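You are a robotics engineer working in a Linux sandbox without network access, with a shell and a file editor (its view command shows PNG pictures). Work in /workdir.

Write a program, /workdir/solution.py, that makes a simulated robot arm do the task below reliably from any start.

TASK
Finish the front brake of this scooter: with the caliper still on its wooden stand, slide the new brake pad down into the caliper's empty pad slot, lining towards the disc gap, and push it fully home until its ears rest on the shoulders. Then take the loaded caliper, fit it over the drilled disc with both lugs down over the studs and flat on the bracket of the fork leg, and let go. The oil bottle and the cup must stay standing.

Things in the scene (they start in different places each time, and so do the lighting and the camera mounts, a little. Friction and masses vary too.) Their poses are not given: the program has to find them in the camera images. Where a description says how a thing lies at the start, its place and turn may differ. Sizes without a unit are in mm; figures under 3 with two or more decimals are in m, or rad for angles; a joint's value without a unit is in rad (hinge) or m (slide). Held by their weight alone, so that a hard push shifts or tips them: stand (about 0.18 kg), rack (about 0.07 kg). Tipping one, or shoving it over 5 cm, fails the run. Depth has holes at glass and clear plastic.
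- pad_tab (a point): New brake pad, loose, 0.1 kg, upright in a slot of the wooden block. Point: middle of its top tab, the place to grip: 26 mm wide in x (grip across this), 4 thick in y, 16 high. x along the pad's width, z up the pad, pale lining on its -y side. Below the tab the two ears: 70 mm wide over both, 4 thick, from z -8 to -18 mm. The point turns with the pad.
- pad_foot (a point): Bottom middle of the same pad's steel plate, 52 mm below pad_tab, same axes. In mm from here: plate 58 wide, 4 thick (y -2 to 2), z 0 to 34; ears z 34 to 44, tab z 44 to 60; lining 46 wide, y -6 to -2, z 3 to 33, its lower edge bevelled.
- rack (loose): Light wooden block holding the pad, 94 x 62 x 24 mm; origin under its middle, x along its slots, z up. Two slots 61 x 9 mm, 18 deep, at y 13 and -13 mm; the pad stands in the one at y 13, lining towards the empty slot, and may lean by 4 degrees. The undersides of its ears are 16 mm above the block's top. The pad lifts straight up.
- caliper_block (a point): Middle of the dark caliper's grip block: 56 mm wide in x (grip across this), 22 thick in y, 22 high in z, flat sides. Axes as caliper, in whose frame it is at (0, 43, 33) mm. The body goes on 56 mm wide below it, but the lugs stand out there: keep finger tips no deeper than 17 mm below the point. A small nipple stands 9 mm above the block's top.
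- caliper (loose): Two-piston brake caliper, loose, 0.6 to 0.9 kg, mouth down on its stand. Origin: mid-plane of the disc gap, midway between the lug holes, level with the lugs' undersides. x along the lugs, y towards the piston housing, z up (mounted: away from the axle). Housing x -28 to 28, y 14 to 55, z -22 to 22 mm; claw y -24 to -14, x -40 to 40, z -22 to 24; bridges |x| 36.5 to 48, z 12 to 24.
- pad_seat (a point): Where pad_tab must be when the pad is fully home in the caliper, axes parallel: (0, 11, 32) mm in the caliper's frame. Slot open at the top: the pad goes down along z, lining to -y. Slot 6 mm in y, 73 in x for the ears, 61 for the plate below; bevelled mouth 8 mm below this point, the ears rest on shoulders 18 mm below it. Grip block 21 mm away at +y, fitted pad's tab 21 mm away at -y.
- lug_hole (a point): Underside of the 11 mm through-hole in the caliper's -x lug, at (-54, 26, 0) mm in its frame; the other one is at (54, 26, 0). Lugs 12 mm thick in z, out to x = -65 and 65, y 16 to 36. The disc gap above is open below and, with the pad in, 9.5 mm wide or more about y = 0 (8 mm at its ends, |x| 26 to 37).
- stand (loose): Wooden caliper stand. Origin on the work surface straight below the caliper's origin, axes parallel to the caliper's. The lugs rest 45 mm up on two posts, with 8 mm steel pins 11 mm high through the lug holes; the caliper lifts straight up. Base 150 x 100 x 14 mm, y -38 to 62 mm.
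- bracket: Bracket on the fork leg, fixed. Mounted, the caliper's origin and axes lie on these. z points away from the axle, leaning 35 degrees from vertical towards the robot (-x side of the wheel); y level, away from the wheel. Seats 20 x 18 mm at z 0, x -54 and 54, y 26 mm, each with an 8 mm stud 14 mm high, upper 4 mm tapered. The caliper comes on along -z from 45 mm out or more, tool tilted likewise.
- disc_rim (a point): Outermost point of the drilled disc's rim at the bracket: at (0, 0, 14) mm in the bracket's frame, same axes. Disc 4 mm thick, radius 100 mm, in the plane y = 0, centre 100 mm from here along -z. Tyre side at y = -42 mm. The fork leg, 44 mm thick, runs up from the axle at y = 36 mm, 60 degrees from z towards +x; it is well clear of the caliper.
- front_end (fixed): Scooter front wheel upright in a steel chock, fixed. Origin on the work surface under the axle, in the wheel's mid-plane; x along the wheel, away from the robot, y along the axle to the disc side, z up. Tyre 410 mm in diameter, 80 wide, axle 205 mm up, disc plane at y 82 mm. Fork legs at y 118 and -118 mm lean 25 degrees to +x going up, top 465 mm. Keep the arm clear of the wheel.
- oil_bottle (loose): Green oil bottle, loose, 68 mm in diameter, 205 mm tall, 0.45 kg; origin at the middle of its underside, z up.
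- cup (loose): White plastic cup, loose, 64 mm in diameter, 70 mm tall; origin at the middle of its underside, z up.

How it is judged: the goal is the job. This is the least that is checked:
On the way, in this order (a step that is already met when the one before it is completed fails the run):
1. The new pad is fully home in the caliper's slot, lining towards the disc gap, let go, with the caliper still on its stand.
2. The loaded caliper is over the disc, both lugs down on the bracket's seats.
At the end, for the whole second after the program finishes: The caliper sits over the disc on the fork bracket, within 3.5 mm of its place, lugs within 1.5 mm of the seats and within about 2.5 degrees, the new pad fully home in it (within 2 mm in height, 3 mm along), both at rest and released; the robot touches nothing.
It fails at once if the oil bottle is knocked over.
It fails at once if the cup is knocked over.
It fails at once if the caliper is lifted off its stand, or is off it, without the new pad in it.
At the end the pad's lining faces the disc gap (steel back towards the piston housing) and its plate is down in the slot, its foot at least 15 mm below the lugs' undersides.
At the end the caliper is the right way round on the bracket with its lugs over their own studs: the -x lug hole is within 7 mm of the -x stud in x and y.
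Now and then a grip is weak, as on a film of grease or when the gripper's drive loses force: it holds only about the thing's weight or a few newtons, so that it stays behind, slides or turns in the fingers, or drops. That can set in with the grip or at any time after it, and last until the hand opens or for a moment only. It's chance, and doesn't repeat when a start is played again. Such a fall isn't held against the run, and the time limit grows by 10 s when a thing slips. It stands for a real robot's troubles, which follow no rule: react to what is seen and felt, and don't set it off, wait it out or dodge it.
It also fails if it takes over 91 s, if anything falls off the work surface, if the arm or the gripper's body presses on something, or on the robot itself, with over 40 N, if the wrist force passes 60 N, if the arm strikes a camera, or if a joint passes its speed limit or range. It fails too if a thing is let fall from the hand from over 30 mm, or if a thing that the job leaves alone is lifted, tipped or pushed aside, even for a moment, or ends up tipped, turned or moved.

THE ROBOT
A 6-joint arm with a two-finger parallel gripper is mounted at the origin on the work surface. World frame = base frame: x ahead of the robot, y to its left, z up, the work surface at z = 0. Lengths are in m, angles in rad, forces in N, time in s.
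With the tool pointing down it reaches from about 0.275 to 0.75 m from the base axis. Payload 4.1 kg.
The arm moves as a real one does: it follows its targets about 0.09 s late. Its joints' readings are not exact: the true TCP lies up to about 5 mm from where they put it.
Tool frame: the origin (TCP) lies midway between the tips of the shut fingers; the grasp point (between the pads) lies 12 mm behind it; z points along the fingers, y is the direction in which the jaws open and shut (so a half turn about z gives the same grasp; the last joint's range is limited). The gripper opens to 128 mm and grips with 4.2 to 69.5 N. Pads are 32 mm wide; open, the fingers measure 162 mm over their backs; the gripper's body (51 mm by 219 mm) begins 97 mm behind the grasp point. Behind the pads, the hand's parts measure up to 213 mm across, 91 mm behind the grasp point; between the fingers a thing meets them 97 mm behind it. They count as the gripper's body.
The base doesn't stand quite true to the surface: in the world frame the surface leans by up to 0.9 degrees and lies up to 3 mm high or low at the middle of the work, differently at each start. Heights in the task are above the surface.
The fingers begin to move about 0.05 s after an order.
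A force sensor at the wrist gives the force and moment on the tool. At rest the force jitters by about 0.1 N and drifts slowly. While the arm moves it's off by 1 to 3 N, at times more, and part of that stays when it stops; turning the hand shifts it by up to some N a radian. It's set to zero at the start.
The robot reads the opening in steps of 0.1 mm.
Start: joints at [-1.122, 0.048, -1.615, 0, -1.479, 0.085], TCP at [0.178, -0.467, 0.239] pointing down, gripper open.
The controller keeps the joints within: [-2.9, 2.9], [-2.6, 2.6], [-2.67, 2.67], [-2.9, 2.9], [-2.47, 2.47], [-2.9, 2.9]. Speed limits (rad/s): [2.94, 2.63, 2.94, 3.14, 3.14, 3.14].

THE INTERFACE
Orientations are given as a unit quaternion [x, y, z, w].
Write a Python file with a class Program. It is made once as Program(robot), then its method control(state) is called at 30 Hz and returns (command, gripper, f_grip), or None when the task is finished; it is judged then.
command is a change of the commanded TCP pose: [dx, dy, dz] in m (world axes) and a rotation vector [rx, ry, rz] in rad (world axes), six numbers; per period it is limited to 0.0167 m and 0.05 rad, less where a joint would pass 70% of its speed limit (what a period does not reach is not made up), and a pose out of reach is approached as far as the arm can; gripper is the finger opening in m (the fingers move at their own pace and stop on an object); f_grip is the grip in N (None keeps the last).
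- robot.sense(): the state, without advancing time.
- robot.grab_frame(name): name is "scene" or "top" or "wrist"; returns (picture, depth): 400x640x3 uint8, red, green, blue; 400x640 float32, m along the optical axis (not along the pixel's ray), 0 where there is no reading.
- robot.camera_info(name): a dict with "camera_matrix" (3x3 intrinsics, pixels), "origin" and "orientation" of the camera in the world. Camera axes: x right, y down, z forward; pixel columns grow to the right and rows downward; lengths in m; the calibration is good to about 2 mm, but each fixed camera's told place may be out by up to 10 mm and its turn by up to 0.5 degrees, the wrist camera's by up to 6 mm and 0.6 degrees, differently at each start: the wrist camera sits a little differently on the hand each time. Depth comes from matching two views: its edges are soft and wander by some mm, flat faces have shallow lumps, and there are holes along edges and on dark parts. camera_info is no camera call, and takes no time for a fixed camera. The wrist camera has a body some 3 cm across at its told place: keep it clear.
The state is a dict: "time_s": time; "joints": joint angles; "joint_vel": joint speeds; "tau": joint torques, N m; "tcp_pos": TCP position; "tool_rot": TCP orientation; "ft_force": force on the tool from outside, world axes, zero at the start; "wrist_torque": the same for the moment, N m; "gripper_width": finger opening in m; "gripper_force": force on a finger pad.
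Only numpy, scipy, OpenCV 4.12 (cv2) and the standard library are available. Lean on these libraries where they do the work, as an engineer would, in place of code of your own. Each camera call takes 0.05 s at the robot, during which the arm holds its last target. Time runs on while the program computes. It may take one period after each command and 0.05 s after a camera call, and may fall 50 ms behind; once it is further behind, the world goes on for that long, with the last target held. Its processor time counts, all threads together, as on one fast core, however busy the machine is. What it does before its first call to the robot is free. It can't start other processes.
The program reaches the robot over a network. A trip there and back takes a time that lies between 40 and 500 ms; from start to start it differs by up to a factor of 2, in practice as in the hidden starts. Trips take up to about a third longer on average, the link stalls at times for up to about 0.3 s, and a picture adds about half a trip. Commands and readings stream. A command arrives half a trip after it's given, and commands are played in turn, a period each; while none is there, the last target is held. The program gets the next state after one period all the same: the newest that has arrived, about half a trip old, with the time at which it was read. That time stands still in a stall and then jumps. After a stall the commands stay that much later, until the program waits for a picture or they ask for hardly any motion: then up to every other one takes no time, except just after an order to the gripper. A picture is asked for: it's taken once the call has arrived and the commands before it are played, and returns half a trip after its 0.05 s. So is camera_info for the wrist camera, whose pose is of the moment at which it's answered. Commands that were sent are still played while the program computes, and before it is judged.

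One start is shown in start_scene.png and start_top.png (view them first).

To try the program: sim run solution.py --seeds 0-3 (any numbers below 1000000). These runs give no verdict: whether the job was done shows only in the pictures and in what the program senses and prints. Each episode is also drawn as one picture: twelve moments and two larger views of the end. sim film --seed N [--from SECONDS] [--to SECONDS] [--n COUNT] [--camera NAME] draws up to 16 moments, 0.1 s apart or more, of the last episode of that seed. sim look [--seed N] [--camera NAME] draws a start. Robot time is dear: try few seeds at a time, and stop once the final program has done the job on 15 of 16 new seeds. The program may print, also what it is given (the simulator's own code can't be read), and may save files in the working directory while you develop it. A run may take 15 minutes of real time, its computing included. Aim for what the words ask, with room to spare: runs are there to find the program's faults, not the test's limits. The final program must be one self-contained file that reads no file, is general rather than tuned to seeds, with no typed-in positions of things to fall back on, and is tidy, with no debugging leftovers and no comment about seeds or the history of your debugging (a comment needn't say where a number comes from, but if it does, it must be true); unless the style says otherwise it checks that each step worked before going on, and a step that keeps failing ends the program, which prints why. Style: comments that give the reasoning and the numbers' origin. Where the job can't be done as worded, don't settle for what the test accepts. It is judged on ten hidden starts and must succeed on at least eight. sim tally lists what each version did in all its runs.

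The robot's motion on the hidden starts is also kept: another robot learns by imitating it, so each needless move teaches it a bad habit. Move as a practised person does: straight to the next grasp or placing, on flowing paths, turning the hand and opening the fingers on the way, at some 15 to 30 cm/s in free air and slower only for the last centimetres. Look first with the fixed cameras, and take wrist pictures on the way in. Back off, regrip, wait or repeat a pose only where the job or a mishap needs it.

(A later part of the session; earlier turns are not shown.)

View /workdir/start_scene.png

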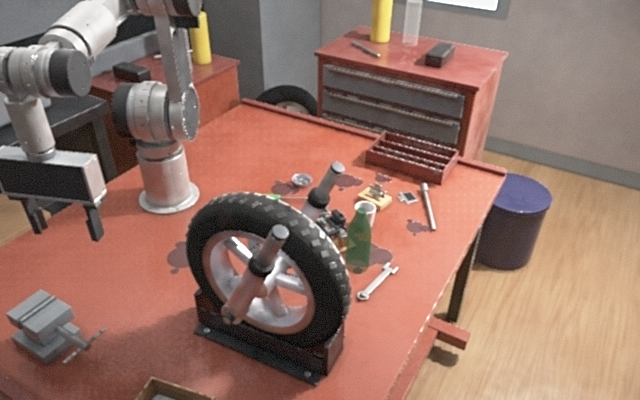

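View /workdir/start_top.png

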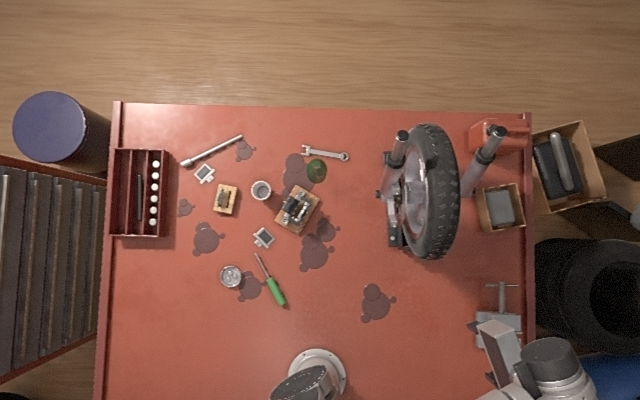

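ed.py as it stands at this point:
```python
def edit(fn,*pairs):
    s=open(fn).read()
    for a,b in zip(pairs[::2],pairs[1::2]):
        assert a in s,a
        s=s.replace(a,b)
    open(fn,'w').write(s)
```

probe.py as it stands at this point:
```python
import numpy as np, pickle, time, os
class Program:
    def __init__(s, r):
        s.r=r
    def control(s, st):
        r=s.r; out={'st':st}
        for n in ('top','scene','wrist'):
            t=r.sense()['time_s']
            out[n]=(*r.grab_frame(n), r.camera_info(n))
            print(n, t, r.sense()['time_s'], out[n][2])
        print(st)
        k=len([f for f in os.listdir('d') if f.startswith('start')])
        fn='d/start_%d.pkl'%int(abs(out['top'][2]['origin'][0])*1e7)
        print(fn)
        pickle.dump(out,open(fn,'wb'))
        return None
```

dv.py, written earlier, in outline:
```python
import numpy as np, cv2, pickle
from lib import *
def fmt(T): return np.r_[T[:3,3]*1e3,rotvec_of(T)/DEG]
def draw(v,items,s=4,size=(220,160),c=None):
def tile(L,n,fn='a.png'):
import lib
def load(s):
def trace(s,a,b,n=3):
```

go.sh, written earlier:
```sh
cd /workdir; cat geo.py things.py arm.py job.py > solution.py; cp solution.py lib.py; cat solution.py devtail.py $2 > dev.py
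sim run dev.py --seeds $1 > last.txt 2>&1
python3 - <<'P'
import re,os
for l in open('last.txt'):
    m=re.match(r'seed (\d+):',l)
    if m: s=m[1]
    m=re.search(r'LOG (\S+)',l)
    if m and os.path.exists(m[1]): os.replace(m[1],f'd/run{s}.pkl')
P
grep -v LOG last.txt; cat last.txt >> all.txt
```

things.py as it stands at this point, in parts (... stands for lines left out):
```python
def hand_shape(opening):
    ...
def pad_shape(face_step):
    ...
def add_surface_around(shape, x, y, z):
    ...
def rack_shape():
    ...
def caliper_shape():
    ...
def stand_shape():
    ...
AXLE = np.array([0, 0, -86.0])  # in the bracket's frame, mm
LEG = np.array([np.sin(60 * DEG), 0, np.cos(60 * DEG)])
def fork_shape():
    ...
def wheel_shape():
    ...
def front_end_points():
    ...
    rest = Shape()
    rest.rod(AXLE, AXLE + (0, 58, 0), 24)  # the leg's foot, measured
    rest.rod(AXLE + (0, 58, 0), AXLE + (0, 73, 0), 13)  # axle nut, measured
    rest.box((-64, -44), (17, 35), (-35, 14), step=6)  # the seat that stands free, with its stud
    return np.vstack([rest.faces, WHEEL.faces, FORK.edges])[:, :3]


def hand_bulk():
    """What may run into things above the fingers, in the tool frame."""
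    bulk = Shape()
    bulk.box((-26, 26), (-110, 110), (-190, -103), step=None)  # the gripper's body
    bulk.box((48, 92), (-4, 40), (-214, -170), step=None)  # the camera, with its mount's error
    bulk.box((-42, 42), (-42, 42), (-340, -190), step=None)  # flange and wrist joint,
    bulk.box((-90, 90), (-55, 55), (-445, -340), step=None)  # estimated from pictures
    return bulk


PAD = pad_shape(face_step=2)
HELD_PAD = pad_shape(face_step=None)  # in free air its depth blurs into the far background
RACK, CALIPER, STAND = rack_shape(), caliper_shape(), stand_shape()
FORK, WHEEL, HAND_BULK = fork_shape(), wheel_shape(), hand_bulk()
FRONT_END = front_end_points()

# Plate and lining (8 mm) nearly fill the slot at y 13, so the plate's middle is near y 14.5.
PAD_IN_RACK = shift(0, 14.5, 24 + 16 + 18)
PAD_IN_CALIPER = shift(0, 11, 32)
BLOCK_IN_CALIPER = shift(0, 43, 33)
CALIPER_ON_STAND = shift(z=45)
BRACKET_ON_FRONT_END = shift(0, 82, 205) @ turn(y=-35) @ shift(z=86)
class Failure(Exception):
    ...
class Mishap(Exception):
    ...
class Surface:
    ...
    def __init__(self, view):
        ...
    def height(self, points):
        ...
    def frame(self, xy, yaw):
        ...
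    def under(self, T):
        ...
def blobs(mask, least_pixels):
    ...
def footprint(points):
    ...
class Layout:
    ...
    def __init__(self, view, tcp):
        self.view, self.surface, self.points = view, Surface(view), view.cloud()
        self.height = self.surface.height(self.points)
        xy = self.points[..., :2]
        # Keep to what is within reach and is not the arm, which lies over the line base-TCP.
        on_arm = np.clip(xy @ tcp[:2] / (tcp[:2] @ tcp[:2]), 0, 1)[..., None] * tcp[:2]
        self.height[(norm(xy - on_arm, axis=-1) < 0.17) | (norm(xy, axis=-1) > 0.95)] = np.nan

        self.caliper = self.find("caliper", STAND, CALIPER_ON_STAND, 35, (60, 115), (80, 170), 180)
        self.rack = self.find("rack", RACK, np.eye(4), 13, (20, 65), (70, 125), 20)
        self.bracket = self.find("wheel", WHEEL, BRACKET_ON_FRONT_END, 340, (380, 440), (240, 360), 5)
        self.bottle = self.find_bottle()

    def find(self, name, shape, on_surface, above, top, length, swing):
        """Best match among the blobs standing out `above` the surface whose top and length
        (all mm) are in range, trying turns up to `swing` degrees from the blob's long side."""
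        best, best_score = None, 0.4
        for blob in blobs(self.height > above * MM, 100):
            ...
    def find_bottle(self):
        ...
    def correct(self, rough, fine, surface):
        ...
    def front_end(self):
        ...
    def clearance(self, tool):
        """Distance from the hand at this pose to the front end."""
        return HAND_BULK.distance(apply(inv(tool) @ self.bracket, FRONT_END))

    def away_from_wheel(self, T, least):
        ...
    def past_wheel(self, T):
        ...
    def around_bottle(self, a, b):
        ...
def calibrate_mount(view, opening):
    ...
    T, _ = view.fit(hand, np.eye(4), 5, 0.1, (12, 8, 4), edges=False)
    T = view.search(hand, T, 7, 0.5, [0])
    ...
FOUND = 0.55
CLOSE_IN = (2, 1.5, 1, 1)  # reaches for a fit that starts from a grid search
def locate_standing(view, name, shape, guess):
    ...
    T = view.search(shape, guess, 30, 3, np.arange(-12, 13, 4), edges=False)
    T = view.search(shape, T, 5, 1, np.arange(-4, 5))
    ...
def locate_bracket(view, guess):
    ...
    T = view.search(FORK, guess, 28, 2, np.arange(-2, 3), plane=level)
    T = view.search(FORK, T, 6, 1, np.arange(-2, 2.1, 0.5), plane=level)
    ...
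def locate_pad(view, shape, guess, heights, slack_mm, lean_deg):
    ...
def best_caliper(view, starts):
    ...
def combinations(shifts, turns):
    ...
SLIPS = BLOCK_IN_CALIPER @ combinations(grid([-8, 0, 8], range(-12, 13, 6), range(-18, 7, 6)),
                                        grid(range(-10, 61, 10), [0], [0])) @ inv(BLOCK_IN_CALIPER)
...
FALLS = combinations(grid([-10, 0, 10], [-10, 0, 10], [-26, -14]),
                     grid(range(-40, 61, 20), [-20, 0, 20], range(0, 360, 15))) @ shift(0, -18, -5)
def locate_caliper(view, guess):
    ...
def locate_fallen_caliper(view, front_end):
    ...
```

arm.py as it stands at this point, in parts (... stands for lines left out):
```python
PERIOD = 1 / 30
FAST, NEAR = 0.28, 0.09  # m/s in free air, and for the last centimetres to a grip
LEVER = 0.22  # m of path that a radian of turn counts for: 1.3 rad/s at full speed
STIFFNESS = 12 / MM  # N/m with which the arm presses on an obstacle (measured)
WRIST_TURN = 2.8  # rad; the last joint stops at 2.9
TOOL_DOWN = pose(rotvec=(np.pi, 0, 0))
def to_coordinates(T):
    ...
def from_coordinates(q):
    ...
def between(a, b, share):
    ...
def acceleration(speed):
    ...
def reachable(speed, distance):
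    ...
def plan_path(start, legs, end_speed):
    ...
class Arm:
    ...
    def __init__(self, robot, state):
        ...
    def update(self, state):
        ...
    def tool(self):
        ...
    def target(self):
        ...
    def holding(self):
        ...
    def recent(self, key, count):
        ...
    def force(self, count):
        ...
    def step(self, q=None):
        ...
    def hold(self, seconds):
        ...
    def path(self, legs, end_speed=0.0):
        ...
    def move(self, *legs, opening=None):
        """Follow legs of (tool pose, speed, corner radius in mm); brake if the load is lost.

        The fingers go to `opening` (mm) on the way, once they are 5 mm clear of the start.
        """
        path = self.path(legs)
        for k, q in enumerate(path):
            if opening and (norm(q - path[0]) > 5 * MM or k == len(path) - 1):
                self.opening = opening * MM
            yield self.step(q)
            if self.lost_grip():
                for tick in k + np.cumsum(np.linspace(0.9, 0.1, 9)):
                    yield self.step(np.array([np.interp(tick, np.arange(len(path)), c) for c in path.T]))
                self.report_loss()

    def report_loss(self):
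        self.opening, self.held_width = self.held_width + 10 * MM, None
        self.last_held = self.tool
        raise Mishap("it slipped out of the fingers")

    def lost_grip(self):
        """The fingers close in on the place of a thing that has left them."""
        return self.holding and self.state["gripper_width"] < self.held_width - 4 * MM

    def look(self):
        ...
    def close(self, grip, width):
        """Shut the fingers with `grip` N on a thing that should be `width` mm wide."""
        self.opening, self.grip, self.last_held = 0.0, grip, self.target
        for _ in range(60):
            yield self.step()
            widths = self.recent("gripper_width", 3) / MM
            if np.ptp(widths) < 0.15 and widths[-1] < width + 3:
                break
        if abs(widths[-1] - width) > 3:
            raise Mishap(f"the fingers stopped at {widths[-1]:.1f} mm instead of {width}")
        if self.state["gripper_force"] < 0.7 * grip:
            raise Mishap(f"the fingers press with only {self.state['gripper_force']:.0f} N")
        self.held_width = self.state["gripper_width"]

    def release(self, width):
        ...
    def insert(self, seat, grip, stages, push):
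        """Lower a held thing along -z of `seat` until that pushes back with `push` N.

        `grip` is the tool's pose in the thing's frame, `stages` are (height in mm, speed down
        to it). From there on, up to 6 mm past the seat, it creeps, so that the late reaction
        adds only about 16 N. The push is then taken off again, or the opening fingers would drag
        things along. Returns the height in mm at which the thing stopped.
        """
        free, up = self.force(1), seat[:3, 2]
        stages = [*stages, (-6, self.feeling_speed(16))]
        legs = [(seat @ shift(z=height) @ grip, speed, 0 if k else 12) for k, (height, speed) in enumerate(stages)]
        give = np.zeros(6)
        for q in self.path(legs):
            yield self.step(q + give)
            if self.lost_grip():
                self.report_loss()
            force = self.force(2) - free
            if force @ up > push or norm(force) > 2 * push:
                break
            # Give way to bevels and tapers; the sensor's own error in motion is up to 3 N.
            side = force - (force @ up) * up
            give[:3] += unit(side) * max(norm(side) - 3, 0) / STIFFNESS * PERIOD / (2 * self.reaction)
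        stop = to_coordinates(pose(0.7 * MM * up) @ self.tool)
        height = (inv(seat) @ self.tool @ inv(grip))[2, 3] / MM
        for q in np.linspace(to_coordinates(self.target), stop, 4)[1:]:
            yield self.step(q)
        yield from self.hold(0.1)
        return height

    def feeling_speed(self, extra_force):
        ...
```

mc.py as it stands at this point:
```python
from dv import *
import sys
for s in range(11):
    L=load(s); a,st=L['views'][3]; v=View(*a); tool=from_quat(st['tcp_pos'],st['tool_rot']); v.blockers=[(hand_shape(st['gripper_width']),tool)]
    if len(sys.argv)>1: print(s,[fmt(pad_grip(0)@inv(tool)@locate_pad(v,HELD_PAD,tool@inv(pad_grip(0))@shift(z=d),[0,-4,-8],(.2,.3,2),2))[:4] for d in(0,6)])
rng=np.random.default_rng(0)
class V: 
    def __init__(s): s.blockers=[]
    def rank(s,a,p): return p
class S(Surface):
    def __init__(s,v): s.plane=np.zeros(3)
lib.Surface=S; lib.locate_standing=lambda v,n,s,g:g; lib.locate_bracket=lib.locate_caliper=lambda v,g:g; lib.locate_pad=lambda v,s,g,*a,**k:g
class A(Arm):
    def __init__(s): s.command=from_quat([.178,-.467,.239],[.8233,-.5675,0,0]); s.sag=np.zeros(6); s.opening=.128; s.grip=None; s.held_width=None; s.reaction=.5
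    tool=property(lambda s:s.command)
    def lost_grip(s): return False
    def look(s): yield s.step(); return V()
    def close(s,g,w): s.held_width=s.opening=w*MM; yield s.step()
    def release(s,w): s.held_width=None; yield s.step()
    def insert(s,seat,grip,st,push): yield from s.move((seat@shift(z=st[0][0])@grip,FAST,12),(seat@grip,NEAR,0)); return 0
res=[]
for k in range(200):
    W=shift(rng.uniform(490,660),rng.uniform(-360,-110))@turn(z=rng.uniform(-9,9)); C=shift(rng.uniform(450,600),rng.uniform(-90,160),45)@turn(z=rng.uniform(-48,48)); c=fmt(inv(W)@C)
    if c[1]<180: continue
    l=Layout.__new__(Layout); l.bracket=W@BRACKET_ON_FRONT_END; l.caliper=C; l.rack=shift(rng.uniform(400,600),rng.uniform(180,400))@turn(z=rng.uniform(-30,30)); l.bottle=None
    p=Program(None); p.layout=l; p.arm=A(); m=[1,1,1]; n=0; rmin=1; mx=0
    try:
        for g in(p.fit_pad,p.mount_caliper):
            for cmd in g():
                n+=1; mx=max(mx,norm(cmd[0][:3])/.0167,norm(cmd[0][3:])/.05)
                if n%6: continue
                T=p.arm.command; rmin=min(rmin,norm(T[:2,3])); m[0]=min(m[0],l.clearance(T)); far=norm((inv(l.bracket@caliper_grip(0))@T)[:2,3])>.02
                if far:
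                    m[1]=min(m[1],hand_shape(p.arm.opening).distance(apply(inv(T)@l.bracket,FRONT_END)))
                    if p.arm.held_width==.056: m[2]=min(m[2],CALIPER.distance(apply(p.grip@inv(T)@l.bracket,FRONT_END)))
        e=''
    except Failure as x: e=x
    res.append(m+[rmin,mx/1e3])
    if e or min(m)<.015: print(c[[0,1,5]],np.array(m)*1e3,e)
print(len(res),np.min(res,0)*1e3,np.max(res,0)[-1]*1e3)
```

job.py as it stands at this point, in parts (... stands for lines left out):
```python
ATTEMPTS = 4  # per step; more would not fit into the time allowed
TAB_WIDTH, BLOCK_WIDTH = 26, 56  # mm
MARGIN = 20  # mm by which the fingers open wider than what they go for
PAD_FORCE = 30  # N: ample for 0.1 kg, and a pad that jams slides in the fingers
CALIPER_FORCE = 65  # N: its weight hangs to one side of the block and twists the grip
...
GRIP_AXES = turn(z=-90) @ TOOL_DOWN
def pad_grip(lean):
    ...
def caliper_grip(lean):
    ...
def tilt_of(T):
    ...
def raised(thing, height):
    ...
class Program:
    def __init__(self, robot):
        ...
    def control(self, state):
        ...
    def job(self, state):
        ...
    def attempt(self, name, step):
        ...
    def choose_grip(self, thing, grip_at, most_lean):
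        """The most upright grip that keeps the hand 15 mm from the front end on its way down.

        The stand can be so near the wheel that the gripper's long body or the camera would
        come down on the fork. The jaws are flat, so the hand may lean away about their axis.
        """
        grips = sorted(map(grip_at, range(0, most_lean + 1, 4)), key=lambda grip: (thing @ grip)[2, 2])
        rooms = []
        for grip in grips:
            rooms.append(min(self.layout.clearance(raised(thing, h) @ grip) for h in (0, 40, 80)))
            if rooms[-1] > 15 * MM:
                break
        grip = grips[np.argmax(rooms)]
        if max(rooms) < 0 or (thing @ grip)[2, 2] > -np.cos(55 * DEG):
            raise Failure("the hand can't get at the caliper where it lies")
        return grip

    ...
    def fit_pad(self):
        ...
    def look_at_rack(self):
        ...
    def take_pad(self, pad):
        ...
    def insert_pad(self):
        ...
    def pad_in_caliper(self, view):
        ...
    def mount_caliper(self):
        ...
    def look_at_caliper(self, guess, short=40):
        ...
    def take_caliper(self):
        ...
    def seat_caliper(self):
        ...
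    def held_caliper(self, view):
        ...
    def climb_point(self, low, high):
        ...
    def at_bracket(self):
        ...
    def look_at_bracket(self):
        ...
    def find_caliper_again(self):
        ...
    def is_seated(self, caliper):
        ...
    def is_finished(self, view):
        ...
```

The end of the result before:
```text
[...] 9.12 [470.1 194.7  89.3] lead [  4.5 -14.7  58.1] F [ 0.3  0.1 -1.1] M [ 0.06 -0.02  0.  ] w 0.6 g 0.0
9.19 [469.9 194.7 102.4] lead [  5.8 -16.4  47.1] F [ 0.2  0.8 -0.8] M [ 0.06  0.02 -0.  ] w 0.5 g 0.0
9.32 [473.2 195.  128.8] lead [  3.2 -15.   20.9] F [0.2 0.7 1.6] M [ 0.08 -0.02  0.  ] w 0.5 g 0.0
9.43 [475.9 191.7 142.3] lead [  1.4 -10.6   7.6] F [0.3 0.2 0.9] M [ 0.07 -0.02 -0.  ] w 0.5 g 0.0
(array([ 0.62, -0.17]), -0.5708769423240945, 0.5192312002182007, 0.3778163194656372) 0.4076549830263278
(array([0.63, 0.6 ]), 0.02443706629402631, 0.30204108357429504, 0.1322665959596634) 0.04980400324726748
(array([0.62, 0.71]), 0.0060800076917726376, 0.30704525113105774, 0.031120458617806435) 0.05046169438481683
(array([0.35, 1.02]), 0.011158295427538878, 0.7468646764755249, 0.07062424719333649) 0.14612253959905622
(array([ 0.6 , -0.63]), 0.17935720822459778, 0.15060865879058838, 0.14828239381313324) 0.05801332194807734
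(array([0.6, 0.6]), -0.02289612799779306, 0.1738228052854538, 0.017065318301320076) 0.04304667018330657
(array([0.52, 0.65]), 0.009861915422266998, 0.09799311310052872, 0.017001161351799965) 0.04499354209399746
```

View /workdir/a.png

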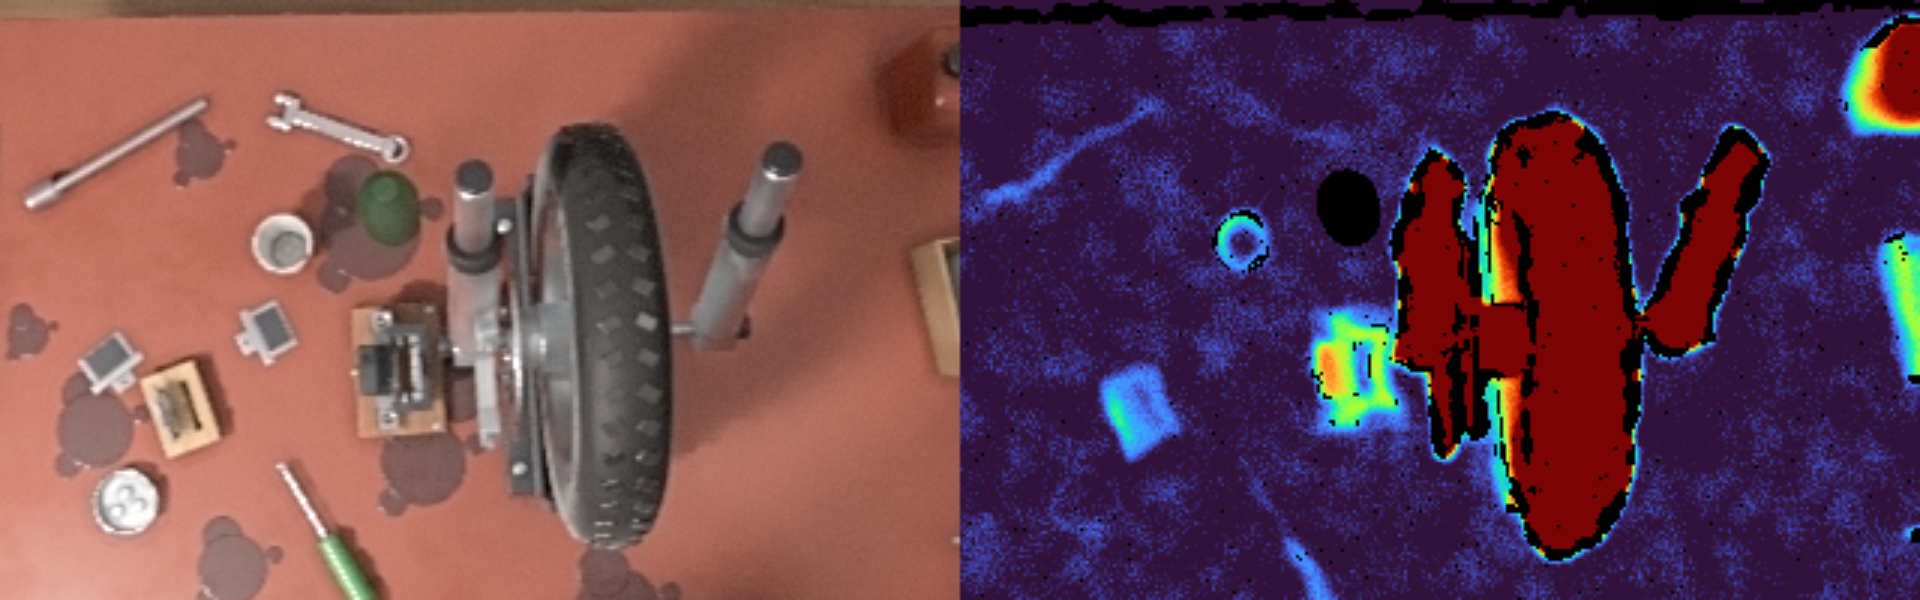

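```bash
cd /workdir; python3 - <<'E'
from ed import edit
edit('things.py','''        self.caliper = self.find("caliper", STAND, CALIPER_ON_STAND, 35, (60, 115), (80, 170), 180)
        self.rack = self.find("rack", RACK, np.eye(4), 13, (20, 65), (70, 125), 20)
        self.bracket = self.find("wheel", WHEEL, BRACKET_ON_FRONT_END, 340, (380, 440), (240, 360), 5)
        self.bottle = self.find_bottle()
''','''        # Largest first, each taken out once found: neighbours run together in this picture.
        self.bracket = self.find("wheel", WHEEL, BRACKET_ON_FRONT_END,
                                 above=340, top=(380, 440), length=(240, 360), swing=5)
        tall = cv2.dilate((self.height > 130 * MM).astype(np.uint8), np.ones((5, 5)))
        self.height[tall > 0] = np.nan
        self.take_out(self.front_end, 240, 100)
        self.caliper = self.find("caliper", STAND, CALIPER_ON_STAND,
                                 above=35, top=(60, 115), length=(80, 170), swing=180)
        self.take_out(self.caliper @ shift(y=12), 83, 58)
        self.rack = self.find("rack", RACK, np.eye(4), above=13, top=(20, 65), length=(70, 125), swing=20)
        self.bottle = self.find_bottle()

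    def take_out(self, middle, half_x, half_y):
        inside = np.abs(apply(inv(middle), self.points)[..., :2]) < np.array([half_x, half_y]) * MM
        self.height[inside.all(-1)] = np.nan
''')
edit('arm.py','''                self.report_loss()

    def report_loss''','''                self.report_loss()
            if self.holding and self.is_weak() and norm((self.target - self.last_held)[:3, 3]) < 10 * MM:
                # Still on its pins or in its slot: put it back rather than carry it off weakly.
                self.held_width = None
                yield from self.move((self.last_held, NEAR, 0))
                raise Mishap("the grip lost its force")

    def is_weak(self):
        """A sound grip reads within 1 N of its order; weak ones read about half or less."""
        return self.state["gripper_force"] < 0.7 * self.grip

    def report_loss''','''        if self.state["gripper_force"] < 0.7 * grip:''','''        if self.is_weak():''')
E
cat geo.py things.py arm.py job.py > lib.py; mkdir -p d/top
cat > probe.py <<'E'
import pickle
class Program:
    def __init__(s, r): s.r=r
    def control(s, st):
        ci=s.r.camera_info('top'); fn='d/top/%d.pkl'%int(ci['origin'][0]*1e9); print(fn); pickle.dump((*s.r.grab_frame('top'),ci),open(fn,'wb'))
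E
sim run probe.py --seeds 100-159 > tops.txt; cat > t17.py <<'E'
from dv import *
import re
O=[]
for s,fn in zip(re.findall(r'seed (\d+):',open('tops.txt').read()),re.findall(r'd/top/\S+',open('tops.txt').read())):
    im,d,ci=pickle.load(open(fn,'rb')); v=View(im,d,ci['camera_matrix'],from_quat(ci['origin'],ci['orientation']))
    try: l=Layout(v,np.array([.178,-.467,.239]))
    except Failure as e: print(s,e); O.append(draw(v,[],1,(240,130),(320,200))); continue
    p=Program(None); p.layout=l
    try: g=p.choose_grip(l.caliper@PAD_IN_CALIPER,pad_grip,20); r=(round(-fmt(g@inv(GRIP_AXES))[3]),round(min(l.clearance(l.caliper@PAD_IN_CALIPER@shift(z=h)@g) for h in(0,40,80))*1e3))
    except Failure as e: r=e
    b=l.bottle
    print(s,'W',fmt(l.front_end)[[0,1,5]].round(),'C/W',fmt(inv(l.front_end)@l.caliper)[[0,1,5]].round(),'R',fmt(l.rack)[[0,1,5]].round(),'B',None if b is None else (b.round(2),round(norm(b-l.caliper[:2,3])*1e3),round(norm(b-l.rack[:2,3])*1e3),len(l.around_bottle(l.rack@GRIP_AXES,l.caliper@GRIP_AXES))),r)
    O.append(draw(v,[(RACK,l.rack),(CALIPER,l.caliper),(FORK,l.bracket)],1,(240,130),(320,200)))
tile(O,8)
E
python3 t17.py
```

View /workdir/a.png

```text
100 W [ 597. -378.   -6.] C/W [-192.  491.    5.] R [489. 361.  23.] B (array([0.74, 0.06]), 289, 391, 0) (0, 303)
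101 W [ 627. -290.    1.] C/W [-138.  270.  -18.] R [583. 303.   1.] B (array([ 0.68, -0.13]), 228, 448, 0) (0, 77)
102 W [ 563. -335.   -2.] C/W [-13. 433.  -2.] R [424. 239.  33.] B (array([0.76, 0.01]), 212, 407, 0) (0, 201)
103 W [ 651. -278.   -1.] C/W [-82. 389.  31.] R [382. 338.  10.] B (array([0.67, 0.26]), 175, 303, 0) (0, 165)
104 W [ 591. -265.   -5.] C/W [-183.  415.   11.] R [515. 390. -13.] B (array([0.68, 0.09]), 238, 337, 0) (0, 229)
105 W [ 532. -267.   -0.] C/W [ 58. 218. -25.] R [434. 322.  -7.] B (array([0.73, 0.16]), 254, 338, 0) (4, 20)
106 W [ 527. -370.   -2.] C/W [  1. 333.   4.] R [623. 170. -18.] B (array([0.76, 0.11]), 265, 145, 0) (0, 101)
107 W [ 632. -288.    3.] C/W [-12. 298.  17.] R [429. 170.  -4.] B (array([0.69, 0.18]), 188, 263, 0) (0, 66)
108 W [ 604. -290.   -3.] C/W [-139.  207.   22.] R [585. 354. -15.] B (array([0.6 , 0.06]), 184, 295, 1) (0, 18)
109 W [ 538. -245.   -2.] C/W [ 53. 209.  31.] R [513. 343. -16.] B (array([0.76, 0.01]), 168, 410, 0) (16, 24)
110 W [ 537. -343.   -0.] C/W [-36. 331.   0.] R [439. 373.   0.] B (array([0.7 , 0.18]), 280, 327, 0) (0, 107)
111 W [ 602. -398.    1.] C/W [ 25. 313.  10.] R [420. 260.  31.] B (array([0.72, 0.17]), 269, 317, 0) (0, 76)
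112 W [ 659. -278.   -7.] C/W [-202.  252.   18.] R [485. 385.   5.] B (array([0.61, 0.19]), 222, 233, 1) (0, 95)
113 W [ 527. -319.    1.] C/W [  1. 338. -43.] R [598. 383.   2.] B (array([ 0.63, -0.08]), 151, 468, 0) (0, 120)
114 W [ 553. -390.    2.] C/W [ -1. 430. -23.] R [554. 367.   4.] B (array([0.73, 0.02]), 196, 387, 0) (0, 206)
115 W [ 598. -352.    5.] C/W [-94. 309. -28.] R [430. 224.   2.] B (array([0.67, 0.06]), 218, 286, 0) (0, 94)
116 W [ 544. -183.    6.] C/W [ 88. 225. -19.] R [578. 306. -22.] B (array([0.72, 0.26]), 238, 155, 0) (4, 24)
117 W [ 554. -210.   -6.] C/W [-125.  362.   32.] R [379. 287. -11.] B (array([0.71, 0.17]), 244, 352, 0) (0, 149)
118 W [ 536. -284.   -4.] C/W [-31. 276.  32.] R [610. 209.   7.] B (array([0.71, 0.12]), 224, 131, 0) (0, 46)
119 W [ 620. -292.    1.] C/W [-99. 291.   6.] R [587. 214. -17.] B (array([ 0.74, -0.04]), 224, 292, 0) (0, 89)
120 W [ 522. -258.   -4.] C/W [-79. 258. -28.] R [587. 259.  28.] B (array([0.65, 0.04]), 198, 226, 0) (0, 40)
121 W [ 624. -196.    1.] C/W [-149.  260.   10.] R [454. 372.   9.] B (array([ 0.77, -0.03]), 311, 509, 0) (0, 72)
122 W [ 639. -246.   -5.] C/W [-55. 284. -16.] R [463. 141.   3.] B (array([0.76, 0.04]), 147, 310, 0) (0, 90)
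123 W [ 525. -223.   -1.] C/W [ -6. 312.   3.] R [402. 380.  -2.] B (array([0.69, 0.01]), 191, 475, 0) (0, 83)
124 W [ 586. -186.    4.] C/W [-40. 160.  10.] R [644. 350.  24.] B (array([0.72, 0.18]), 285, 185, 0) (12, 16)
125 W [ 551. -386.    3.] C/W [-79. 451. -28.] R [432. 203. -14.] B (array([ 0.65, -0.07]), 245, 349, 0) (0, 233)
126 W [ 524. -240.    7.] C/W [ 76. 301.  16.] R [376. 345.  -4.] B (array([0.73, 0.17]), 192, 391, 0) (0, 73)
127 W [ 572. -226.    6.] C/W [-10. 169.  -2.] R [653. 268.   5.] B (array([0.71, 0.07]), 210, 208, 1) (20, 22)
128 W [ 686. -200.   -2.] C/W [-135.  198.   -4.] R [444. 200.  -9.] B (array([0.71, 0.24]), 278, 265, 0) (0, 30)
129 W [ 565. -324.    6.] C/W [ 39. 332. -35.] R [540. 348.  -1.] B (array([ 0.76, -0.04]), 194, 441, 0) (0, 111)
130 W [ 526. -324.   -1.] C/W [-68. 277. -17.] R [419. 367.  25.] B (array([ 0.68, -0.01]), 219, 455, 0) (0, 82)
131 W [ 536. -190.    4.] C/W [ 21. 226.  10.] R [529. 393.  11.] B (array([ 0.69, -0.01]), 155, 430, 0) (8, 26)
132 W [ 677. -249.    5.] C/W [-106.  230.   -2.] R [450. 284.  -9.] B (array([0.75, 0.05]), 217, 378, 0) (0, 30)
133 W [ 628. -237.    1.] C/W [ 20. 190. -10.] R [415. 354.   1.] B (array([0.76, 0.08]), 174, 443, 0) (16, 21)
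134 W [ 601. -213.   -4.] C/W [-124.  241.   -1.] R [552. 265. -29.] B (array([0.65, 0.15]), 193, 145, 1) (0, 49)
135 W [ 656. -249.    7.] C/W [-98. 280.  -8.] R [458. 187. -15.] B (array([0.7, 0. ]), 174, 303, 0) (0, 79)
136 W [ 580. -211.   -1.] C/W [-90. 372. -12.] R [482. 363.  27.] B (array([0.7 , 0.23]), 213, 254, 0) (0, 169)
137 W [ 648. -230.    1.] C/W [-151.  181.  -24.] R [410. 234. -12.] B (array([0.72, 0.12]), 283, 327, 0) (0, 16)
138 W [ 617. -263.    5.] C/W [-121.  374.   -2.] R [432. 276.   5.] B (array([0.7 , 0.13]), 242, 309, 0) (0, 185)
139 W [ 667. -153.   -6.] C/W [-168.  198.   20.] R [403. 388.  16.] B (array([0.73, 0.13]), 224, 420, 0) (0, 32)
140 W [ 617. -134.   -3.] C/W [-175.  201.  -10.] R [462. 276. -35.] B (array([0.67, 0.1 ]), 221, 276, 0) (0, 53)
141 W [ 566. -272.   -5.] C/W [ 42. 255. -24.] R [470. 178. -20.] B (array([0.68, 0.11]), 141, 219, 0) (0, 39)
142 W [ 606. -204.    6.] C/W [-118.  311.  -25.] R [381. 412.  -9.] B (array([0.67, 0.22]), 247, 348, 0) (0, 99)
143 W [ 606. -335.    2.] C/W [-108.  491.  -31.] R [417. 318.  18.] B (array([0.7 , 0.14]), 223, 339, 0) (0, 271)
144 W [ 632. -240.   -6.] C/W [-109.  251.   17.] R [456. 151. -35.] B (array([0.73, 0.12]), 209, 280, 0) (0, 52)
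145 W [ 636. -225.    5.] C/W [-98. 365. -12.] R [411. 343.  10.] B (array([0.68, 0.04]), 195, 407, 0) (0, 169)
146 W [ 606. -316.   -3.] C/W [ 31. 236.  -7.] R [377. 243.  15.] B (array([0.72, 0.14]), 237, 361, 0) (4, 27)
147 W [ 624. -304.    0.] C/W [-111.  255.    4.] R [544. 130.  12.] B (array([0.71, 0.06]), 229, 184, 0) (0, 58)
148 W [ 534. -213.   -6.] C/W [-46. 222. -24.] R [539. 185.   3.] B (array([0.67, 0.06]), 167, 179, 0) (0, 26)
149 W [ 486. -270.    3.] C/W [147. 379.   7.] R [593. 252.  -5.] B (array([0.72, 0.  ]), 159, 283, 0) (0, 155)
150 W [ 657. -243.   -3.] C/W [-42. 214. -24.] R [506. 358.  25.] B (array([0.65, 0.15]), 177, 257, 1) (0, 19)
151 W [ 583. -197.    5.] C/W [-76. 217. -40.] R [439. 339.   2.] B (array([0.67, 0.14]), 222, 303, 0) (20, 18)
152 W [ 571. -194.   -0.] C/W [-77. 277. -20.] R [471. 233.  -7.] B (array([0.75, 0.05]), 254, 330, 0) (0, 73)
153 W [ 590. -343.    4.] C/W [-21. 398.   6.] R [353. 278.  20.] B (array([0.69, 0.05]), 147, 408, 0) (0, 169)
154 W [ 506. -337.   -5.] C/W [ 65. 430.  11.] R [471. 388.  37.] B (array([0.72, 0.25]), 199, 286, 0) (0, 199)
155 W [ 672. -140.    2.] C/W [-93. 209.  -5.] R [460. 233. -28.] B (array([0.65, 0.21]), 167, 191, 0) (4, 20)
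156 W [ 576. -311.   -1.] C/W [-151.  483.    2.] R [616. 212. -23.] B (array([0.67, 0.05]), 267, 165, 0) (0, 286)
157 W [ 592. -350.   -5.] C/W [-61. 454.  -6.] R [525. 314.  -5.] B (array([0.73, 0.05]), 172, 336, 0) (0, 231)
158 W [ 546. -322.    7.] C/W [ 41. 351.  -9.] R [493. 231.   3.] B (array([ 0.7 , -0.06]), 175, 358, 0) (0, 126)
159 W [ 646. -185.   -3.] C/W [-148.  170.    4.] R [346. 225. -16.] B (array([0.69, 0.11]), 220, 363, 0) (0, 27)
```

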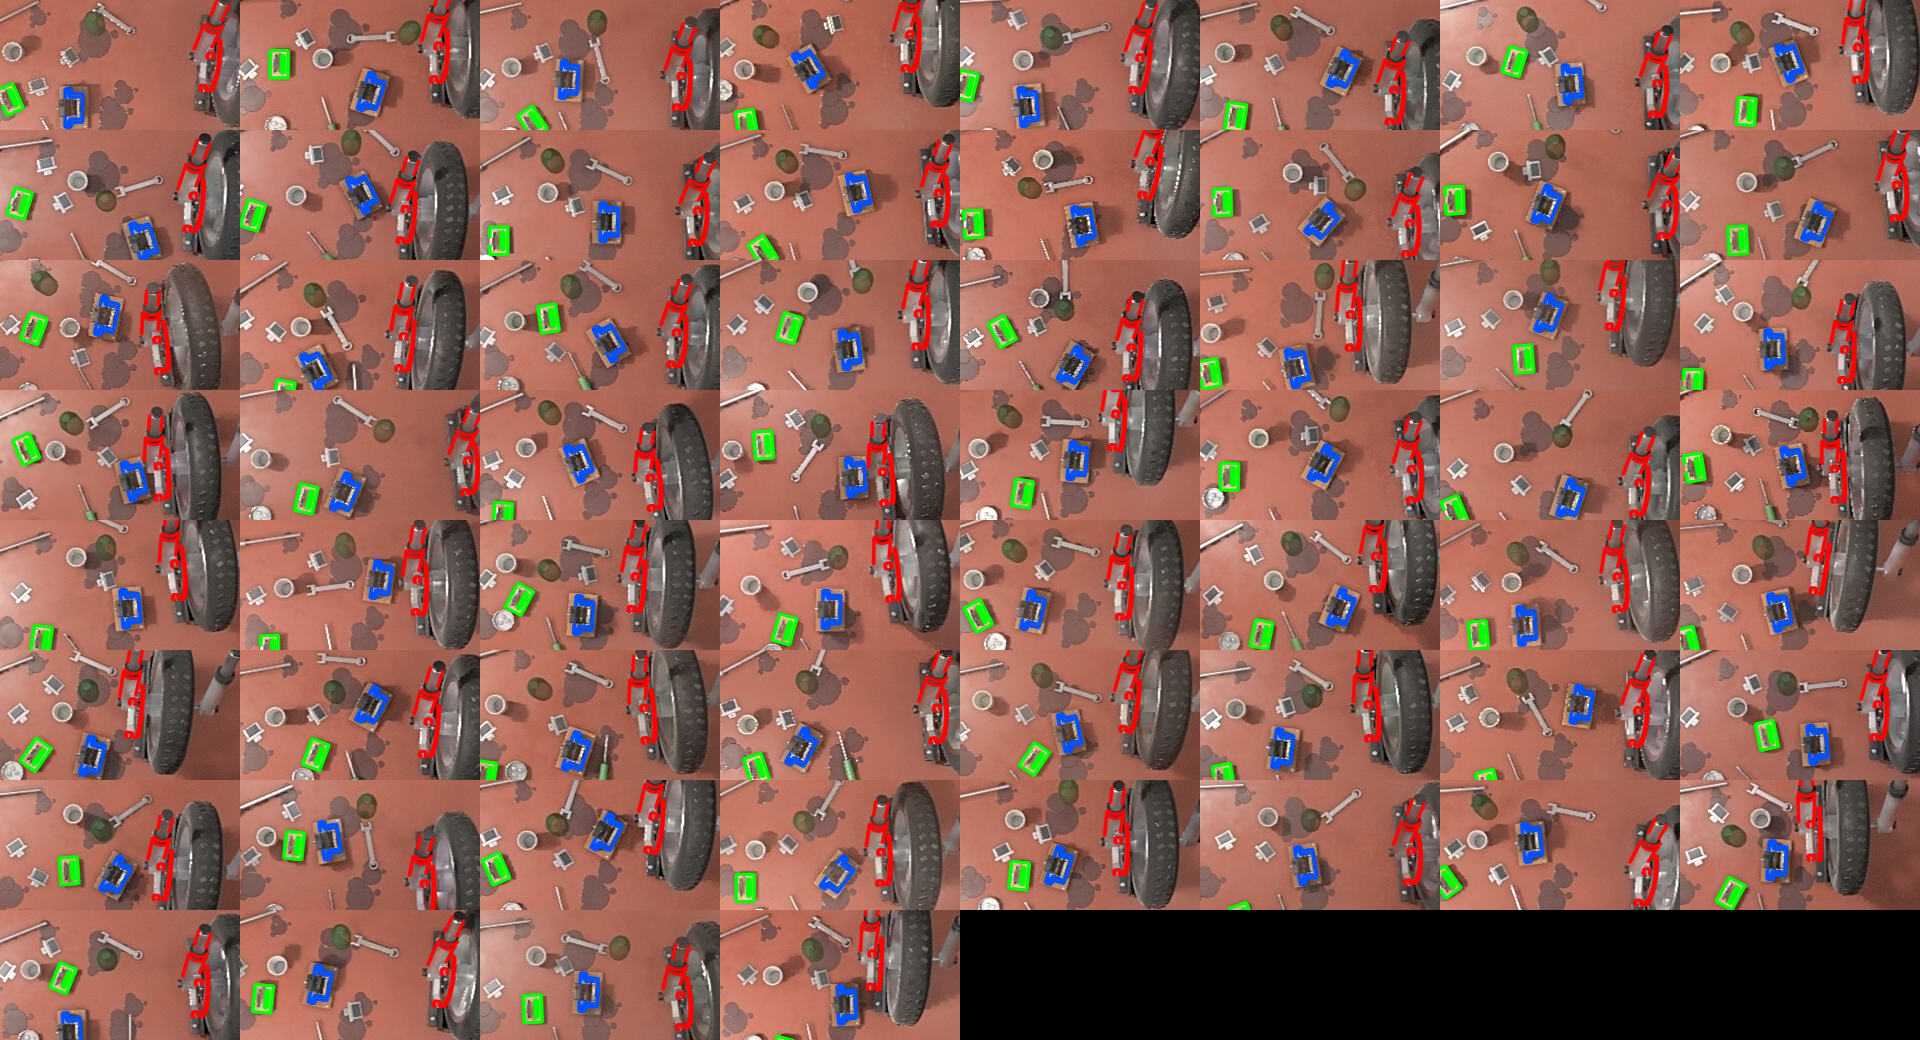

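```bash
cd /workdir; python3 - <<'E'
s=open('mc.py').read()
a=s.index('for s in range(11)'); b=s.index('rng=')
s=s[:a]+s[b:]
a=s.index('for k in range(200)'); b=s.index('    p=Program(None)')
s=s[:a]+'''import re
for sd,fn in zip(re.findall(r'seed (\\d+):',open('tops.txt').read()),re.findall(r'd/top/\\S+',open('tops.txt').read())):
    im,d,ci=pickle.load(open(fn,'rb')); lib.Surface=Surface; l=Layout(View(im,d,ci['camera_matrix'],from_quat(ci['origin'],ci['orientation'])),np.array([.178,-.467,.239])); lib.Surface=S
    c=fmt(inv(l.front_end)@l.caliper); B=Shape(); B.rod((0,0,0),(0,0,208),34.5); B=B.faces[:,:3]+[*l.bottle,0]; mb=(1,0,0)
'''+s[b:]
s=s.replace("                if far:","                mb=min(mb,(min(HAND_BULK.distance(apply(inv(T),B)),hand_shape(p.arm.opening).distance(apply(inv(T),B)),1 if not p.arm.holding else (CALIPER if p.arm.held_width>.04 else PAD).distance(apply(p.grip@inv(T),B))),n,tuple((T[:3,3]*1e3).round().tolist())))\n                if far:")
s=s.replace("if e or min(m)<.015: print(","if e or min(m)<.015 or mb[0]<.03: print(sd,round(mb[0]*1e3),mb[1:],")
open('mc2.py','w').write(s)
E
OMP_NUM_THREADS=1 python3 mc2.py
```

```text
Traceback (most recent call last):
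  File "/workdir/mc2.py", line 26, in <module>
    for cmd in g():
               ~^^
  File "/workdir/lib.py", line 1078, in fit_pad
    yield from self.insert_pad()
  File "/workdir/lib.py", line 1123, in insert_pad
    yield from arm.move((out, NEAR, 3), (top, FAST, 50), *detour, (above, FAST, 0))
  File "/workdir/lib.py", line 889, in move
    if self.holding and self.is_weak() and norm((self.target - self.last_held)[:3, 3]) < 10 * MM:
                        ~~~~~~~~~~~~^^
  File "/workdir/lib.py", line 897, in is_weak
    return self.state["gripper_force"] < 0.7 * self.grip
           ^^^^^^^^^^
AttributeError: 'A' object has no attribute 'state'
```

```bash
cd /workdir; sed -i 's/^    def lost_grip(s): return False/&\n    is_weak=lost_grip/' mc.py mc2.py; OMP_NUM_THREADS=1 python3 mc2.py; wc -l geo.py things.py arm.py job.py
```

```text
103 14 (354, (554.0, 149.0, 95.0)) [-81.9  389.15  31.31] [61.28 62.73 19.01] 
106 1 (150, (627.0, 183.0, 59.0)) [  0.8  333.04   4.24] [27.26 33.91 21.02] 
108 22 (384, (460.0, -36.0, 89.0)) [-139.17  207.2    21.69] [18.12 50.   20.29] 
113 7 (306, (527.0, 26.0, 92.0)) [  1.2  337.58 -42.5 ] [34.82 42.66 21.02] 
116 10 (156, (584.0, 320.0, 92.0)) [ 88.1  224.51 -19.06] [26.29 48.43 21.02] 
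122 -7 (330, (625.0, 81.0, 83.0)) [-55.26 283.66 -16.48] [51.07 57.62 19.01] 
133 23 (408, (652.0, -7.0, 63.0)) [ 19.87 189.96  -9.57] [20.37 50.98 17.77] 
134 12 (108, (552.0, 264.0, 114.0)) [-123.55  240.95   -1.26] [33.53 41.09 19.11] 
148 22 (378, (535.0, 49.0, 85.0)) [-45.96 222.48 -24.5 ] [28.08 29.78 19.11] 
153 4 (300, (539.0, 64.0, 74.0)) [-21.27 398.46   5.88] [56.73 64.05 19.11] 
157 28 (276, (570.0, 118.0, 95.0)) [-61.19 453.99  -5.72] [51.11 58.23 19.11] 
60 [ 15.49  18.63  15.07 266.25   0.55] 0.7160987473615328
  329 geo.py
  411 things.py
  235 arm.py
  312 job.py
 1287 total
```

```bash
cd /workdir; python3 - <<'E'
from ed import edit
edit('things.py','''def hand_bulk():''','''def bottle_points():
    bottle = Shape()
    bottle.rod((0, 0, 0), (0, 0, 160), 34, step=8)
    bottle.rod((0, 0, 160), (0, 0, 205), 24, step=8)  # it narrows to a neck; estimated from pictures
    return bottle.faces[:, :3]


def hand_bulk():''','FRONT_END = front_end_points()','FRONT_END, BOTTLE = front_end_points(), bottle_points()',
'''to the front end."""
        return HAND_BULK.distance(apply(inv(tool) @ self.bracket, FRONT_END))''','''to the things tall enough to meet its body."""
        points = apply(self.bracket, FRONT_END)
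        if self.bottle is not None:
            points = np.vstack([points, BOTTLE + (*self.bottle, 0)])
        return HAND_BULK.distance(apply(inv(tool), points))''')
edit('job.py','keeps the hand 15 mm from the front end on its way down','keeps the hand 15 mm clear of things on its way down')
E
cat > brush.py <<'E'
from dv import *
import sys
for s in sys.argv[1:]:
    S=[x[0] for x in load(s)['states']]; t=np.array([x['time_s'] for x in S]); F=np.array([x['ft_force'] for x in S]); g=np.array([x['gripper_force'] for x in S]); w=np.array([x['gripper_width'] for x in S])
    from scipy.ndimage import uniform_filter1d as uf, binary_dilation as bd
    F=uf(F,4,axis=0); empty=~bd(g>.5,iterations=8); pad=(g>2)&(w<.03)&~bd(F[:,2]>2,iterations=8)
    k=np.argmax(norm(F,axis=1)*empty); j=np.argmax(norm(F[:,:2],axis=1)*pad)
    print(s,'max empty-hand F %.1f at %.1f; max side F with pad %.1f at %.1f'%(norm(F[k]),t[k],norm(F[j,:2]),t[j]))
E
for s in 122 106 127 124 151 149; do sh go.sh $s; done | grep -v "1 run"; sh go.sh 22 inj5.py; python3 brush.py 122 106 127 124 151 149 22
```

```text
seed 122: ran (32.25 s, 1.07 s of it while the program computed)
  peaks (forces smoothed over 0.04 s; joint_speed as a share of its limit): {'wrist_N': 14.61, 'joint_speed': 0.51}
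  printed:
      t 15.6 stop height -1.3 grip [-0.0, 0.1, -2.9, 0.8, 0.0, 0.1]
      proud 0.7 
    Mishap at 24.0 s while mounting the caliper: the wrist camera doesn't show the caliper in the fingers.
    Mishap at 26.3 s while mounting the caliper: the wrist camera doesn't show the caliper in the fingers.
    Mishap at 28.5 s while mounting the caliper: the wrist camera doesn't show the caliper in the fingers.
    Mishap at 30.7 s while mounting the caliper: the wrist camera doesn't show the caliper in the fingers.
    Giving up: mounting the caliper went wrong 4 times.
seed 122 drawn, picture: /workdir/pics/film_96_122.png
seed 106: ran (35.39 s, 1.09 s of it while the program computed)
  peaks (forces smoothed over 0.04 s; joint_speed as a share of its limit): {'wrist_N': 31.09, 'joint_speed': 0.34}
  printed:
      t 16.9 stop height 0.4 grip [-0.0, -0.1, -4.6, -0.5, 0.0, -0.0]
      proud -0.6 
      t 31.1 stop height 0.4 grip [-0.5, 43.3, 18.2, 0.3, 0.6, 0.4]
      proud -0.3 caliper on bracket [-3.5, 0.0, 0.1, -0.1, 0.1, -0.3]
      agree han1:0.85 RAC2:0.67 PAD2:0.82 HEL3:0.98 CAL3:0.78 CAL4:0.75 PAD4:0.92 CAL5:0.88 FOR5:0.87 CAL6:0.87 PAD6:0.81
    Done: the caliper is on the bracket, with the new pad home in it.
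seed 106 drawn, picture: /workdir/pics/film_97_106.png
seed 127: ran (39.66 s, 1.02 s of it while the program computed)
  peaks (forces smoothed over 0.04 s; joint_speed as a share of its limit): {'wrist_N': 26.72, 'joint_speed': 0.41}
  printed:
      t 19.3 stop height -0.1 grip [-0.0, -2.6, -2.3, -19.4, 0.0, -0.0]
      proud -1.2 
      t 35.2 stop height -0.4 grip [-0.5, 39.2, 20.3, -12.9, 0.2, -0.2]
      proud -1.8 caliper on bracket [-1.4, 0.1, 0.1, -0.2, 0.1, -0.3]
      agree han1:0.93 RAC2:0.79 PAD2:0.77 HEL3:0.97 CAL3:0.92 CAL4:0.82 PAD4:0.91 CAL5:0.81 FOR5:0.80 CAL6:0.78 PAD6:0.84
    Done: the caliper is on the bracket, with the new pad home in it.
seed 127 drawn, picture: /workdir/pics/film_98_127.png
seed 124: ran (33.09 s, 1.02 s of it while the program computed)
  peaks (forces smoothed over 0.04 s; joint_speed as a share of its limit): {'wrist_N': 29.7, 'joint_speed': 0.37}
  printed:
      t 16.4 stop height 1.9 grip [-0.0, -1.8, -5.2, -11.7, 0.0, 0.0]
      proud -0.7 
      t 29.2 stop height 0.2 grip [-0.4, 40.7, 18.3, -8.0, 0.1, 0.2]
      proud -0.8 caliper on bracket [-2.9, -0.1, 0.2, -0.4, -0.1, -0.3]
      agree han1:0.97 RAC2:0.82 PAD2:0.74 HEL3:0.95 CAL3:0.85 CAL4:0.85 PAD4:0.81 CAL5:0.82 FOR5:0.74 CAL6:0.81 PAD6:0.80
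    Done: the caliper is on the bracket, with the new pad home in it.
seed 124 drawn, picture: /workdir/pics/film_99_124.png
seed 151: ran (34.27 s, 0.99 s of it while the program computed)
  peaks (forces smoothed over 0.04 s; joint_speed as a share of its limit): {'wrist_N': 24.26, 'joint_speed': 0.36}
  printed:
      t 16.9 stop height 0.0 grip [-0.0, -2.1, -1.6, -19.4, 0.0, -0.0]
      proud -0.5 
      t 30.4 stop height -0.3 grip [-0.3, 41.4, 18.1, -3.9, -0.2, 0.0]
      proud -0.7 caliper on bracket [-2.8, -0.5, -0.2, -0.2, -0.0, -0.2]
      agree han1:0.94 RAC2:0.96 PAD2:0.68 HEL3:0.94 CAL3:0.86 CAL4:0.85 PAD4:0.91 CAL5:0.81 FOR5:0.82 CAL6:0.77 PAD6:0.81
    Done: the caliper is on the bracket, with the new pad home in it.
seed 151 drawn, picture: /workdir/pics/film_100_151.png
seed 149: ran (38.53 s, 1.12 s of it while the program computed)
  peaks (forces smoothed over 0.04 s; joint_speed as a share of its limit): {'wrist_N': 23.63, 'joint_speed': 0.45}
  printed:
      t 18.4 stop height -1.3 grip [-0.0, 0.0, -3.0, 0.1, 0.0, -0.0]
      proud -0.6 
      t 34.1 stop height 0.0 grip [-0.3, 43.0, 18.2, 0.2, 0.1, -0.0]
      proud -0.9 caliper on bracket [-2.4, -0.7, 0.1, -0.5, 0.2, -0.2]
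      agree han1:0.95 RAC2:0.83 PAD2:0.73 HEL3:0.94 CAL3:0.90 CAL4:0.86 PAD4:0.82 CAL5:0.77 FOR5:0.84 CAL6:0.85 PAD6:0.85
    Done: the caliper is on the bracket, with the new pad home in it.
seed 149 drawn, picture: /workdir/pics/film_101_149.png
seed 22: stopped at 17.17 s: the force at the wrist passed 60 N (17.17 s, 0.41 s of it while the program computed)
  peaks (forces smoothed over 0.04 s; joint_speed as a share of its limit): {'wrist_N': 61.25, 'joint_speed': 0.32}
  printed:
seed 22 drawn, picture: /workdir/pics/film_102_22.png
1 run
122 max empty-hand F 2.1 at 2.2; max side F with pad 1.2 at 9.6
106 max empty-hand F 2.9 at 4.0; max side F with pad 1.4 at 10.7
127 max empty-hand F 1.4 at 5.0; max side F with pad 1.3 at 12.6
124 max empty-hand F 1.7 at 2.2; max side F with pad 1.4 at 10.6
151 max empty-hand F 1.7 at 31.8; max side F with pad 1.6 at 10.4
149 max empty-hand F 1.6 at 8.6; max side F with pad 1.3 at 11.3
22 max empty-hand F 2.7 at 5.3; max side F with pad 1.1 at 11.3
```

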